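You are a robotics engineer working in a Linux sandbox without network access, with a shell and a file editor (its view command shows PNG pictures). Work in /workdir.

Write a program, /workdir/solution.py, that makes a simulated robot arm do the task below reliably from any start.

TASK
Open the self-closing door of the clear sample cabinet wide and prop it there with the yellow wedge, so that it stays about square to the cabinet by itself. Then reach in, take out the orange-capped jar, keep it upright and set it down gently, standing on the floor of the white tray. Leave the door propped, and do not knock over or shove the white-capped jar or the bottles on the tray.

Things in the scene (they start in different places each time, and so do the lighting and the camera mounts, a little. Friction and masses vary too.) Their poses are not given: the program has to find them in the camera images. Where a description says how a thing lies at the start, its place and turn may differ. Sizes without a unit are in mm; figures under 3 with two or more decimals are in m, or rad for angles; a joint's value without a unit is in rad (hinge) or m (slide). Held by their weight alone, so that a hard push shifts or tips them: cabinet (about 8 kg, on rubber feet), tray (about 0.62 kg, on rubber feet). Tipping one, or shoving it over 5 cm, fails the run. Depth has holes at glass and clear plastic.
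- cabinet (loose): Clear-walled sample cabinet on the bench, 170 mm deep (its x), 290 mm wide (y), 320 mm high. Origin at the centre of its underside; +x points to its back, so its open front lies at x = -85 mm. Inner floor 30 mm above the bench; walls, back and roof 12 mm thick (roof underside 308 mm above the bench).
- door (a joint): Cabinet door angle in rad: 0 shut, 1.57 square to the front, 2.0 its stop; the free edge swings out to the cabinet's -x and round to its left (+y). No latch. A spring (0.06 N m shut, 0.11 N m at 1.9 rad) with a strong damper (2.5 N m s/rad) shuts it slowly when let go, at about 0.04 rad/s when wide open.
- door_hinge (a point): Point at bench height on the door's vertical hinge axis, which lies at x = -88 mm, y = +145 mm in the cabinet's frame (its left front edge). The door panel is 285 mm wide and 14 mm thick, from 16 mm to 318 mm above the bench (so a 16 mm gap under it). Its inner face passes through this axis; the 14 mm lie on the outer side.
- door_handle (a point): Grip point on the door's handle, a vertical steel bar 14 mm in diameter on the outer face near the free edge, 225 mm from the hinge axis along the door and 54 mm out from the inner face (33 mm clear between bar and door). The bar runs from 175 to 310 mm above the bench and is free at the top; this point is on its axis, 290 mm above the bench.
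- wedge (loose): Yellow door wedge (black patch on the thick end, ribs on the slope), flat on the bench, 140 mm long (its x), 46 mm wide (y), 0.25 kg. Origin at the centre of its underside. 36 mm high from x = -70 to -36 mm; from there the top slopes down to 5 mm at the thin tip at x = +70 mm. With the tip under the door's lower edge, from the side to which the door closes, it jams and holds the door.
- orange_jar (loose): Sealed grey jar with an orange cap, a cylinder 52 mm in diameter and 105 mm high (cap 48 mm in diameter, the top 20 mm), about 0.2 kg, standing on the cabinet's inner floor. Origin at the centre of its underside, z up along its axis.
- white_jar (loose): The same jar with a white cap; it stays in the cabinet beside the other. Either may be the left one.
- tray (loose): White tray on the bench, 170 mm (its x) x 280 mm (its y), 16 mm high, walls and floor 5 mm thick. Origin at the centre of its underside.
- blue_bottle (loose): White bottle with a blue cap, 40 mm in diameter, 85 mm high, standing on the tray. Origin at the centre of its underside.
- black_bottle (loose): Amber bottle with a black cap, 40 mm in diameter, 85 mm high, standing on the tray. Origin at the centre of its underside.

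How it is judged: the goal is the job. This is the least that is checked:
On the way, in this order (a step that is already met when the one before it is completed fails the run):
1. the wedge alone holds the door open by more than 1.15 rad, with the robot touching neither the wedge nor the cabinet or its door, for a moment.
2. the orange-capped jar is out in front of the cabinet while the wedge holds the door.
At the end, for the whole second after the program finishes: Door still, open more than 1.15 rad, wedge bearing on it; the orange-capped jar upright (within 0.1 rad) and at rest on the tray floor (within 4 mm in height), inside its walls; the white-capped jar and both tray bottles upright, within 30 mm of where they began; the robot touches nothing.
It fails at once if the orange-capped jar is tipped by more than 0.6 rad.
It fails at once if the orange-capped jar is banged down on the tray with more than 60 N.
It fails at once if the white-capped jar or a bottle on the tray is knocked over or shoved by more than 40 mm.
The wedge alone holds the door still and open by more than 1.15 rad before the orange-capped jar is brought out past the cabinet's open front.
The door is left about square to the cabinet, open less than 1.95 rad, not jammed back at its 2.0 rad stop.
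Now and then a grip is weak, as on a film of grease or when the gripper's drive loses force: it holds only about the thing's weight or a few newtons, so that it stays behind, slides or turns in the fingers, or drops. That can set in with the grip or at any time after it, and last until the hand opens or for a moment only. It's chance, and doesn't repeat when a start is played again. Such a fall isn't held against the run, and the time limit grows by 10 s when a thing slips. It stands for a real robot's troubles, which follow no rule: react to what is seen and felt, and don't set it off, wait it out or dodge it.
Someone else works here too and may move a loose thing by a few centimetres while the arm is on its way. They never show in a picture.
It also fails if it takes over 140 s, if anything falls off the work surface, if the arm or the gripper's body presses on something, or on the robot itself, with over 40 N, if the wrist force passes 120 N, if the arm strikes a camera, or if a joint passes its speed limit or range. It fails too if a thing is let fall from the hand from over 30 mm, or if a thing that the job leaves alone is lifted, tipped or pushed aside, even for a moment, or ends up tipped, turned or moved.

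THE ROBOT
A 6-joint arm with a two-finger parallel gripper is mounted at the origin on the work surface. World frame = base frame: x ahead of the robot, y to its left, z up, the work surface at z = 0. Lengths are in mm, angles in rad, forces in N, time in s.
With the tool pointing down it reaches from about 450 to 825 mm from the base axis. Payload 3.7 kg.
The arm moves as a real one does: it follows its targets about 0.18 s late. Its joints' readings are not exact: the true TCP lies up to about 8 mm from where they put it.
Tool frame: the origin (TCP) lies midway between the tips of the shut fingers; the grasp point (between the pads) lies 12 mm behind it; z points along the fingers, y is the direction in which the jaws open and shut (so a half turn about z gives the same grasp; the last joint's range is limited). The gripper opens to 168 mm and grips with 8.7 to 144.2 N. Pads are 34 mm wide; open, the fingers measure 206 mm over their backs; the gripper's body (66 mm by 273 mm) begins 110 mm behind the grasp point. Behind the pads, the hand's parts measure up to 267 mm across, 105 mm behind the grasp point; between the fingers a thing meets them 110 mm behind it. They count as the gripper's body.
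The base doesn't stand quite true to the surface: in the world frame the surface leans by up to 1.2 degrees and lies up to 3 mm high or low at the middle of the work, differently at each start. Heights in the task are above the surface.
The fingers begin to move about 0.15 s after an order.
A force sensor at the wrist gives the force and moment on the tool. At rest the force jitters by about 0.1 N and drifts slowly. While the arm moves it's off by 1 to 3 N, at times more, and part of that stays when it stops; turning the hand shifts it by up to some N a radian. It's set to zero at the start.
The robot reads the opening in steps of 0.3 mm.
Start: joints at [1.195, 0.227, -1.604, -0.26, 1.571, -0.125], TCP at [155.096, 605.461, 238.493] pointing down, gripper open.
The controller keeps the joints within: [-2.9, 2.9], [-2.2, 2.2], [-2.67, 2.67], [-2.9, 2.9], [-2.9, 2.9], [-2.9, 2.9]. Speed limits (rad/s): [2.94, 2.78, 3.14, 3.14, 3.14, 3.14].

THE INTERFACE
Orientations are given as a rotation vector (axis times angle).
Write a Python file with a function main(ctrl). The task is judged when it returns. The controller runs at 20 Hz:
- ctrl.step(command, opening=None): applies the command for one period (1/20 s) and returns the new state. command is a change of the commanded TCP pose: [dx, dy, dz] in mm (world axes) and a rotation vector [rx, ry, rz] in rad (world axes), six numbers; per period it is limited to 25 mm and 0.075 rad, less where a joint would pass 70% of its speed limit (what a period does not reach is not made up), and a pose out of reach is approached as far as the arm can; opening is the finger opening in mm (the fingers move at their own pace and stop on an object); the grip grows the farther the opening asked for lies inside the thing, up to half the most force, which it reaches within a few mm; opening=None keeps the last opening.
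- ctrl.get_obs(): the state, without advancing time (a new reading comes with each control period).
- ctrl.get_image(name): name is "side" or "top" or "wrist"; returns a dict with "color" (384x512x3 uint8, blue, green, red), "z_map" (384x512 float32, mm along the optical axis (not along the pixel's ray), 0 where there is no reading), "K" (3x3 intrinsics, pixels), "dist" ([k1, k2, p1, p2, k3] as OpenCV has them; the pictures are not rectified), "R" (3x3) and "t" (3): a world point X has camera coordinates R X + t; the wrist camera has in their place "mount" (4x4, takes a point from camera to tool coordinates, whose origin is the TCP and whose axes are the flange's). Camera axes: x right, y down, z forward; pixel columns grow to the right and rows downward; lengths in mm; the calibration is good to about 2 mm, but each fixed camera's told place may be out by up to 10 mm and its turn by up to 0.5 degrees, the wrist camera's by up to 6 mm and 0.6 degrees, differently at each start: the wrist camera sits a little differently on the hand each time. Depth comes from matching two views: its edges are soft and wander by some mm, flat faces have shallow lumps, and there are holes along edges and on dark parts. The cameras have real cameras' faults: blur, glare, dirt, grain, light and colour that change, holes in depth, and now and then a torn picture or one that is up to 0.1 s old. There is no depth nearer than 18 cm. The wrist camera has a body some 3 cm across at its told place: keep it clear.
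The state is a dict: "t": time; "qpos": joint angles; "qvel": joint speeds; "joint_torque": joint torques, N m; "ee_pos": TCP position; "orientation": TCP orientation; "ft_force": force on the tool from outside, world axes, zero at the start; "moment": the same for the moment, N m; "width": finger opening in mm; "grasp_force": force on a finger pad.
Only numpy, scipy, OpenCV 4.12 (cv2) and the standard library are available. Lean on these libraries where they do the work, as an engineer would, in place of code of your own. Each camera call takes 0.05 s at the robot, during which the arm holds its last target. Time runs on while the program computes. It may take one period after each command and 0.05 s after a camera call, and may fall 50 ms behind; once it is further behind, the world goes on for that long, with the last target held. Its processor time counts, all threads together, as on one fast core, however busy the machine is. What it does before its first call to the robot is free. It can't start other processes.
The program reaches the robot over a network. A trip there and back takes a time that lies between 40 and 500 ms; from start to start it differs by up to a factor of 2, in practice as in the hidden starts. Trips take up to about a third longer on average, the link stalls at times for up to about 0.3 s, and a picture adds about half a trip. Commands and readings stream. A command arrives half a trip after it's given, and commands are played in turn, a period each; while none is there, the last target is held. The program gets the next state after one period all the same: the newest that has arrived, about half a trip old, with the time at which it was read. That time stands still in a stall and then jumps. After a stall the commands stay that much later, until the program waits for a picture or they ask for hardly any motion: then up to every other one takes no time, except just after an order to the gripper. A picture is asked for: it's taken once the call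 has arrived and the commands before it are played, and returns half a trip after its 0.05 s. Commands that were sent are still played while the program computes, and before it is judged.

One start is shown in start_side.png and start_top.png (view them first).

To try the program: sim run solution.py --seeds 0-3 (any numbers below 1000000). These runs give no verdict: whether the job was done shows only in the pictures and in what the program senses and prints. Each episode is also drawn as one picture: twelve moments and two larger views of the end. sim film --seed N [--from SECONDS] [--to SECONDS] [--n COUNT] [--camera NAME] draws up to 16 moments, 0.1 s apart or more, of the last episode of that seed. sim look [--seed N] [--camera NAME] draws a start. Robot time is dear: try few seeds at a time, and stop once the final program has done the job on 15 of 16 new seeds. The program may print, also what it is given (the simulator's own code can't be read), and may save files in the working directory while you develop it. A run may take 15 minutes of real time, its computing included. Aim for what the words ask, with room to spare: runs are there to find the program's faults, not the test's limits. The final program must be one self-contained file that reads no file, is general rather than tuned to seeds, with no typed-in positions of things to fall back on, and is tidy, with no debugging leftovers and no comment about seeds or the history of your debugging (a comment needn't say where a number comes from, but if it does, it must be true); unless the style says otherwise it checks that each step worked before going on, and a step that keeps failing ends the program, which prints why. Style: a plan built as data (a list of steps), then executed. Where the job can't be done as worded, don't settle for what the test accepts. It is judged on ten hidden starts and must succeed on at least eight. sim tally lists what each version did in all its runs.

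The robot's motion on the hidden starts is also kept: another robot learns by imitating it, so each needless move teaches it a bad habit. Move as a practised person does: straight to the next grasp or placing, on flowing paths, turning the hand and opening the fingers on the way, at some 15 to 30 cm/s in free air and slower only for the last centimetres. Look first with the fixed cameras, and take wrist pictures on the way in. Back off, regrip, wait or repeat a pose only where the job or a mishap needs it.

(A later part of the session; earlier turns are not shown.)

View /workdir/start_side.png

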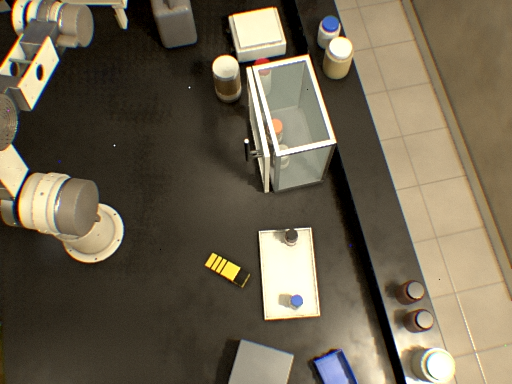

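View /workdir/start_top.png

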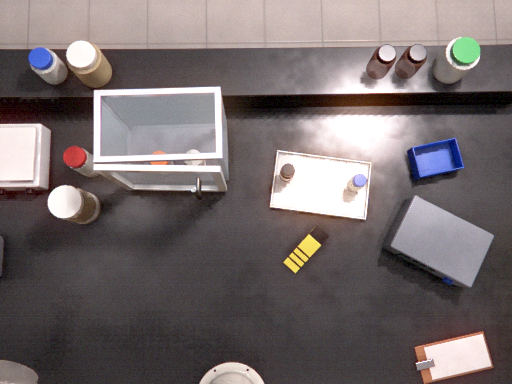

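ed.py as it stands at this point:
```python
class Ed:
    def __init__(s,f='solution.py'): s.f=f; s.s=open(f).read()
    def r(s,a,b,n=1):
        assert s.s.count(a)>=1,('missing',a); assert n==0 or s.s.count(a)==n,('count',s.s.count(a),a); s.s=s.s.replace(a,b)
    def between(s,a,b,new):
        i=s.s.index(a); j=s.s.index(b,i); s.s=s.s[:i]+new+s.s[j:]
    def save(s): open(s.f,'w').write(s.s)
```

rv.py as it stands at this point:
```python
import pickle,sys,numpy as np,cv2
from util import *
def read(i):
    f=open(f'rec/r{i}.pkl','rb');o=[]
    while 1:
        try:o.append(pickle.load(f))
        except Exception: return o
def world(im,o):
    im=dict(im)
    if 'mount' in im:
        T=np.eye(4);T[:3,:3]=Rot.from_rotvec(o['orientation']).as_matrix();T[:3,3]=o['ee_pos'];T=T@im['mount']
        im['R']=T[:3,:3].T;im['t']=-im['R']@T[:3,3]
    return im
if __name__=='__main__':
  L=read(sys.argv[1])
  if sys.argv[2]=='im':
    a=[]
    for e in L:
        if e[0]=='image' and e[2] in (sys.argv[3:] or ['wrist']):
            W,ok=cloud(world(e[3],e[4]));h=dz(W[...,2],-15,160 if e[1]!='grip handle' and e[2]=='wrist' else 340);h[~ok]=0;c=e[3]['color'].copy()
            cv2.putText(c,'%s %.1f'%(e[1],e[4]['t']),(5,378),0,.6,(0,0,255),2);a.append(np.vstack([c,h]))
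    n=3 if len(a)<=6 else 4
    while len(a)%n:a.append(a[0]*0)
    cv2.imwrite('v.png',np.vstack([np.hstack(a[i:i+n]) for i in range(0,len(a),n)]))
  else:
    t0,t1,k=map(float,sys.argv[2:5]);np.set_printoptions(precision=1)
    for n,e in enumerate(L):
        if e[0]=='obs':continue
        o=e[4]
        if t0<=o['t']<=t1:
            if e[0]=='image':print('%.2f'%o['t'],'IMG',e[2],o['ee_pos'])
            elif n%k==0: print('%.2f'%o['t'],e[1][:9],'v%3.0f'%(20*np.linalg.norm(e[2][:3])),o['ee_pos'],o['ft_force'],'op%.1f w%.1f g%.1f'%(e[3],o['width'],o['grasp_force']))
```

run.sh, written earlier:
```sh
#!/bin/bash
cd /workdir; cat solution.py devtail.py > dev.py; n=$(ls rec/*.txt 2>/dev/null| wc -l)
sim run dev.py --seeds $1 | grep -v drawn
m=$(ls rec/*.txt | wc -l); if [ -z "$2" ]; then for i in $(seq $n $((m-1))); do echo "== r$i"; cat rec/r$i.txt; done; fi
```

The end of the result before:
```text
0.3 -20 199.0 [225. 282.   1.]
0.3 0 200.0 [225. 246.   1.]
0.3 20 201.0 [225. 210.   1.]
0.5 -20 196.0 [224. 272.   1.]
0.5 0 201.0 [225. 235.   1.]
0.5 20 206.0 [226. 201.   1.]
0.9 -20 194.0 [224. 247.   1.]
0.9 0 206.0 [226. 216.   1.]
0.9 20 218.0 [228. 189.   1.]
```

```bash
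cd /workdir && python3 - <<'E'
from ed import Ed
e=Ed('solution.py')
e.r('''    def wedge_slide(self, delay):''','''    def propping_angle(self):
        return DOOR_ROOMY if to_local(self.cabinet, self.jar[:2])[1] > -10 else DOOR_SQUARE

    def wedge_slide(self, delay):''')
e.r('''        propped = DOOR_ROOMY if to_local(self.cabinet, self.jar[:2])[1] > -10 else DOOR_SQUARE
''','''        propped = self.propping_angle()
''')
e.r("        return places, propped\n","        return places\n")
e.r("places, _ = self.wedge_slide","places = self.wedge_slide")
e.r("places, propped = self.wedge_slide","places = self.wedge_slide")
e.r("        self.wedge, self.door_seen, self.door_settled = places[-1], (propped, robot.time, 0.0), False\n","        self.wedge, self.door_settled = places[-1], False\n        self.door_seen = self.propping_angle(), robot.time, 0.0\n")
e.r('''            raise StepFailed("the hand has no room at the jar", "grip wedge" if self.door() < DOOR_ROOMY - 0.06 else None)
''','''            door_sagged = self.door() < self.propping_angle() - 0.05
            raise StepFailed("the hand has no room at the jar", "grip wedge" if door_sagged else None)
''')
e.save()
E
OMP_NUM_THREADS=1 python3 mock.py 0 24; FAULT='("carry jar",33,51.8)' ./run.sh 205;  FAULT='("carry jar",18,51.8);MOST_JAR_SAG=-5;_l=Job.let_go_of_jar;Job.let_go_of_jar=lambda s:(globals().update(MOST_JAR_SAG=20),_l(s))' ./run.sh 207
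```

```text
0  t37 clr 
1  t33 carry jar r6@25.8 F0 q3 -2.61 q4 -2.63 s5
      cab [684.24 195.34  -0.09] wedge [ 420.3  -247.22    2.07] jars [-31.92  31.63 -35.44 -51.75]
6  t36 clr 
13  t33 carry jar r8@26.1 F0 q3 -2.67 q4 -2.58 s14
      cab [706.48 176.78   0.08] wedge [ 413.26 -324.55    2.5 ] jars [-35.79  36.21 -17.52 -53.23]
18  t31 carry jar r12@24.7 F0 q4 -2.60 s9
      cab [677.16 149.9   -0.06] wedge [ 522.38 -116.78    3.55] jars [-23.55 -52.29 -18.29  30.2 ]
20  t32 carry jar r13@25.6 F0 q3 -2.62 q4 -2.61 s9
      cab [669.64  99.92  -0.1 ] wedge [ 400.83 -248.66    1.95] jars [-21.67 -56.97 -40.69  36.46]
seed 205: ran (36.13 s, 1.03 s of it while the program computed)
  peaks (forces smoothed over 0.04 s; joint_speed as a share of its limit): {'wrist_N': 25.97, 'joint_speed': 0.54}; upsets: ['wedge was moved 21 mm at 12.8 s']
  printed:
    rec 26
    28.9 s, carry jar: the grip on the jar gave way
    Done after 34.7 s.
1 run
== r26
0.7 survey cpu 0.54 door [0.06 0.72 0.02] cab [701.44 -17.03  -0.08] wedge [ 369.   -209.      2.31] sag 0.0 floor -5.5 gf 0.0 
6.8 grip handle cpu 0.29 door [-0.    6.23  0.  ] cab [701.3  -20.46  -0.08] gf 13.2 [ 6.22 -1.63 -1.86]
10.4 swing door cpu 0.31 door [1.86 9.93 0.04] gf 0.0 
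15.7 grip wedge cpu 0.72 door [ 1.62 15.47  0.04] wedge [ 363.   -227.      2.37] sag 0.0 floor -6.2 gf 24.1 
18.1 carry wedge cpu 0.20 door [ 1.62 15.47  0.04] wedge [ 363.   -227.      2.37] sag 1.0 floor -8.4 gf 25.7 
20.3 wedge door cpu 0.08 door [ 1.75 20.27  0.  ] wedge [423.   150.4    1.32] sag 1.0 floor -8.4 gf 25.3 
   grasp [0.17 0.9 ] room [9.79 6.24 4.35] [15.79  8.42  8.78] jar [-30.76  31.91] white [-31.78 -51.91]
25.5 grip jar cpu 0.78 door [ 1.7  25.36  0.  ] cab [695.59 -19.02  -0.09] jar [667.91  15.58  29.54] sag 0.0 [ 571. -415.  652. -244.] gf 21.7 
26.7 lift jar cpu 0.07 door [ 1.7  25.36  0.  ] jar [667.91  15.58  29.54] sag 0.2 [ 571. -415.  652. -244.] gf 21.7 
   INJECT 28.3667
   FAIL the grip on the jar gave way
28.9 carry jar cpu 0.22 door [ 1.7  25.36  0.  ] jar [667.91  15.58  29.54] sag 0.2 [ 571. -415.  652. -244.] gf 3.2 
29.6 recover carry jar cpu 0.10 door [ 1.7  25.36  0.  ] jar [667.91  15.58  29.54] sag 0.1 [ 571. -415.  652. -244.] gf 3.1 
30.4 carry jar cpu 0.06 door [ 1.7  25.36  0.  ] jar [667.91  15.58  29.54] sag 0.1 [ 571. -415.  652. -244.] gf 3.1 
33.0 set jar down cpu 0.44 door [ 1.7  25.36  0.  ] jar [ 582.71 -324.43    5.  ] sag 0.3 [ 568. -412.  651. -240.] gf 3.2 
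34.7 confirm cpu 0.26 door [ 1.71 34.29  0.  ] gf 0.0 
r26 grip handle r8@6.0 F5 | swing door r99@6.9 F28 | grip wedge r15@11.2 F3 | carry wedge r48@17.6 F7 | wedge door r35@19.3 F9 | grip jar r4@25.5 F8 q4 -2.53 s24 | lift jar r3@26.1 F4 q4 -2.53 s23 | carry jar r3@27.2 F3 q4 -2.57 s15 | recover carry jar r33@29.0 F3 q4 -2.51 s29 | carry jar r66@29.7 F3 q4 -2.52 s27 | set jar down r23@33.0 F5 | confirm r19@33.4 F6
seed 207: ran (46.71 s, 1.97 s of it while the program computed)
  peaks (forces smoothed over 0.04 s; joint_speed as a share of its limit): {'wrist_N': 25.45, 'joint_speed': 0.38}; upsets: ['wedge was moved 16 mm at 13.5 s']
  printed:
    rec 27
    16.9 s, carry wedge: no clear way for the hand was found
    22.6 s, carry wedge: no clear way for the hand was found
    28.0 s, carry wedge: no clear way for the hand was found
    30.3 s, grip wedge: the door has shut too far to be wedged
    45.0 s, carry wedge: no clear way for the hand was found
    Giving up: 'carry wedge' failed 4 times.
1 run
== r27
1.1 survey cpu 0.62 door [0.03 1.1  0.02] cab [570.57 176.1   -0.03] wedge [ 331.   -269.      2.28] sag 0.0 floor 9.1 gf 0.0 
6.7 grip handle cpu 0.29 door [-0.    5.93  0.  ] cab [577.22 178.42  -0.03] gf 12.6 [ 7.13 -2.34 -2.43]
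10.4 swing door cpu 0.49 door [1.86 9.78 0.04] gf 0.0 
16.9 grip wedge cpu 0.88 door [ 1.6  16.76  0.04] wedge [ 357.   -255.      2.24] sag 0.0 floor 6.2 gf 27.0 
   FAIL no clear way for the hand was found
16.9 carry wedge cpu 0.22 door [ 1.6  16.76  0.04] wedge [ 357.   -255.      2.24] sag 0.0 floor 6.2 gf 27.0 
19.3 recover carry wedge cpu 0.47 door [ 1.56 17.87  0.04] wedge [ 356.39 -249.15    2.24] sag 0.0 floor 2.9 gf 0.0 
22.6 grip wedge cpu 0.65 door [ 1.38 22.51  0.04] wedge [ 356.39 -250.15    2.24] sag 0.0 floor 3.6 gf 13.0 
   FAIL no clear way for the hand was found
22.6 carry wedge cpu 0.27 door [ 1.38 22.51  0.04] wedge [ 356.39 -250.15    2.24] sag 0.0 floor 3.6 gf 13.0 
24.9 recover carry wedge cpu 0.36 door [ 1.34 23.5   0.04] wedge [ 358.84 -249.3     2.24] sag 0.0 floor 3.8 gf 0.0 
28.0 grip wedge cpu 0.68 door [ 1.18 27.87  0.04] wedge [ 358.84 -248.3     2.21] sag 0.0 floor 3.8 gf 27.5 
   FAIL no clear way for the hand was found
28.0 carry wedge cpu 0.40 door [ 1.18 27.87  0.04] wedge [ 358.84 -248.3     2.21] sag 0.0 floor 3.8 gf 27.5 
30.3 recover carry wedge cpu 0.42 door [ 1.14 28.95  0.04] wedge [ 360.37 -248.15    2.24] sag 0.0 floor 3.9 gf 0.0 
   FAIL the door has shut too far to be wedged
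30.3 grip wedge cpu 0.00 door [ 1.14 28.95  0.04] wedge [ 360.37 -248.15    2.24] sag 0.0 floor 3.9 gf 0.0 
36.1 grip handle cpu 0.34 door [ 0.94 35.31  0.  ] cab [578.51 181.48  -0.03] gf 12.3 [ 7.13 -2.34 -2.43]
38.6 swing door cpu 0.45 door [ 1.86 37.89  0.04] gf 0.0 
45.0 grip wedge cpu 0.85 door [ 1.62 44.91  0.04] wedge [ 365.   -251.      2.21] sag 0.0 floor 7.6 gf 26.5 
   FAIL no clear way for the hand was found
45.0 carry wedge cpu 0.17 door [ 1.62 44.91  0.04] wedge [ 365.   -251.      2.21] sag 0.0 floor 7.6 gf 26.5 
r27 grip handle r9@5.8 F3 | swing door r99@6.7 F26 | grip wedge r16@11.5 F4 | recover carry wedge r49@18.6 F8 | grip wedge r50@22.6 F1 | recover carry wedge r50@24.1 F4 | grip wedge r50@27.9 F2 | recover carry wedge r50@29.5 F8 | grip handle r10@35.2 F6 | swing door r99@36.1 F15 | grip wedge r16@39.8 F4
```

```bash
cd /workdir && sim look --seed 207 --camera top; python3 rv.py 27 im top; ls; sim --help
```

View /workdir/v.png

```text
picture: /workdir/pics/look_50.png
audit.py
data
dev.py
devtail.py
ed.py
ex2.txt
explore.py
explore2.py
g1.py
g2.py
grab.py
kin.py
looks.txt
mock.py
p1.py
part1.py
part2.py
pics
plan.py
rec
replay.py
run.sh
rv.py
selfc.py
sol_v2.py
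solution.py
start_side.png
start_top.png
t1.py
t2.py
t3.py
t4.py
t5.py
t6.py
t7.py
t8.py
t9.py
util.py
v.png
v0.png
v4.png
v_side.png
v_top.png
view.py
usage: sim [-h] {run,look,film,tally} ...

positional arguments:
  {run,look,film,tally}

options:
  -h, --help            show this help message and exit
```

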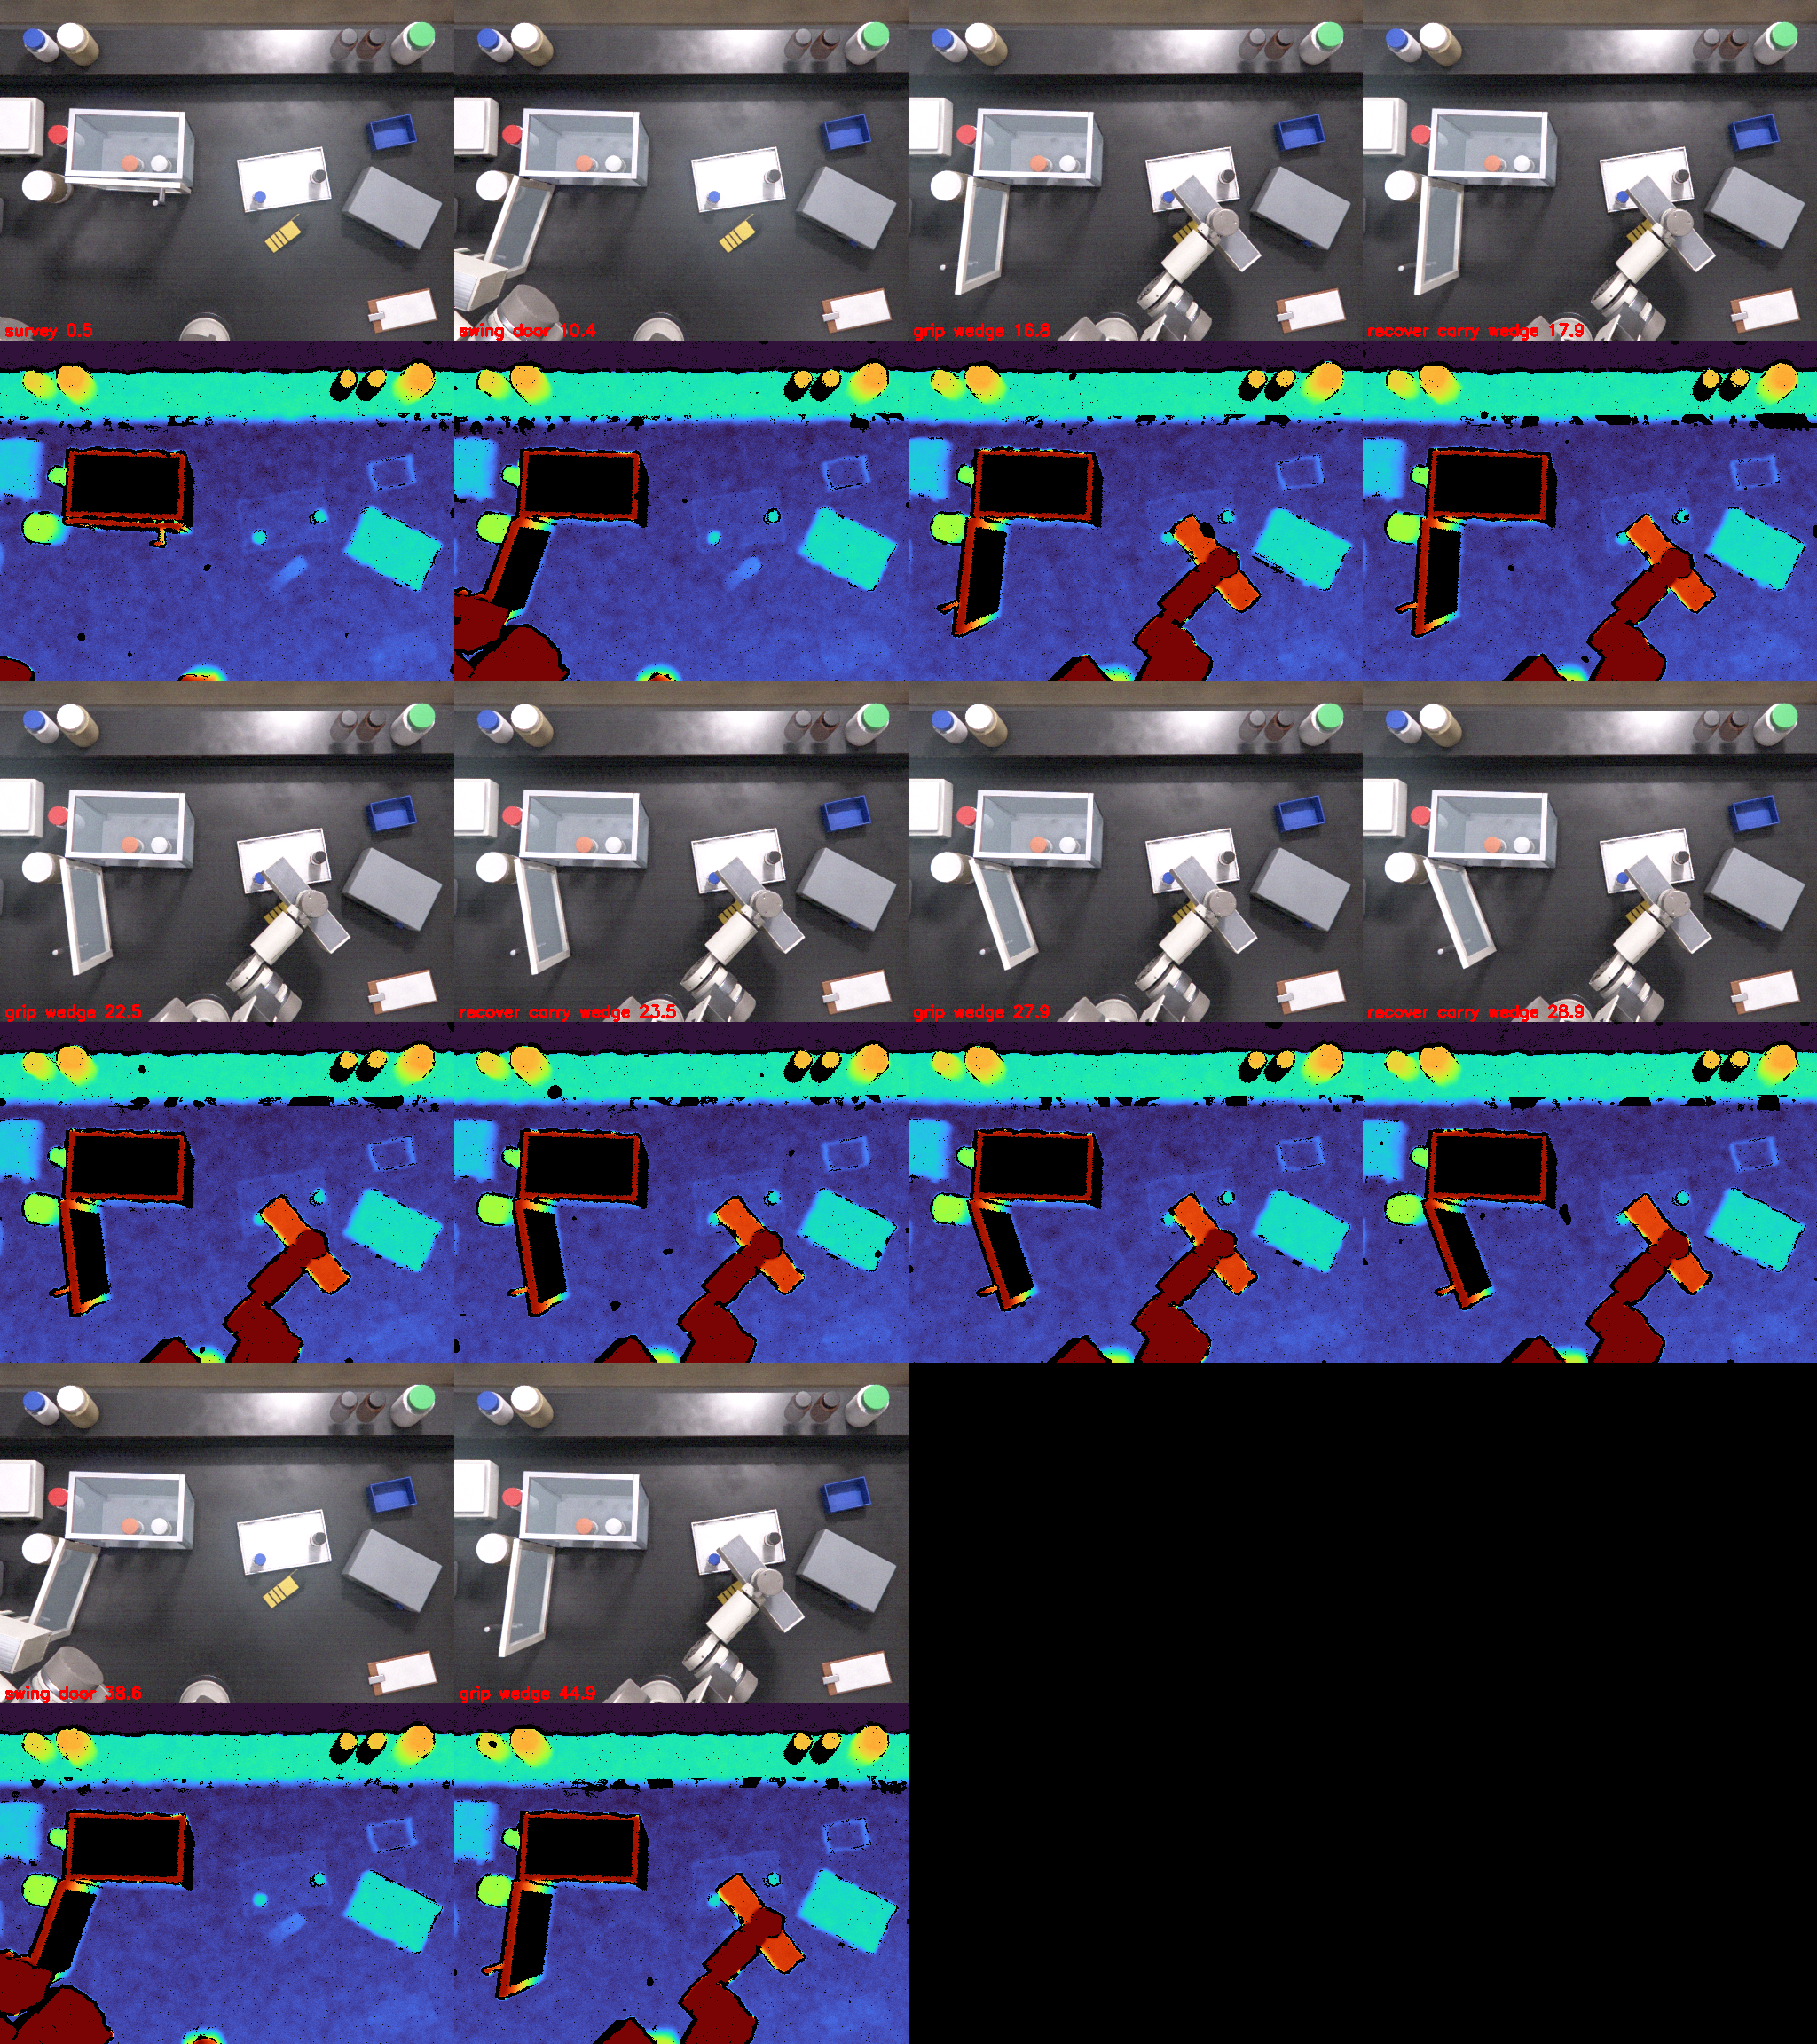

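```bash
cd /workdir && cat solution.py > sv.py && cat >> sv.py <<'E'

def main(ctrl):
    j=Job(ctrl)
    try: j.survey()
    except StepFailed as e: print('FAIL',e);return
    print('L',*np.round(np.r_[j.cabinet,j.tray,j.wedge,to_local(j.cabinet,j.jar[:2]),to_local(j.tray,j.bottles).ravel(),j.door_seen[0]],2))
E
time sim run sv.py --seeds 300-379 > sv.txt; grep -c ' L ' sv.txt; grep FAIL sv.txt; awk '/^seed/{s=$2} / L /{$1="";print s,$0}' sv.txt | sort -k2 -n | column -t
```

```text
80

real	2m34.648s
user	0m0.057s
sys	0m0.017s
bash: column: command not found
```

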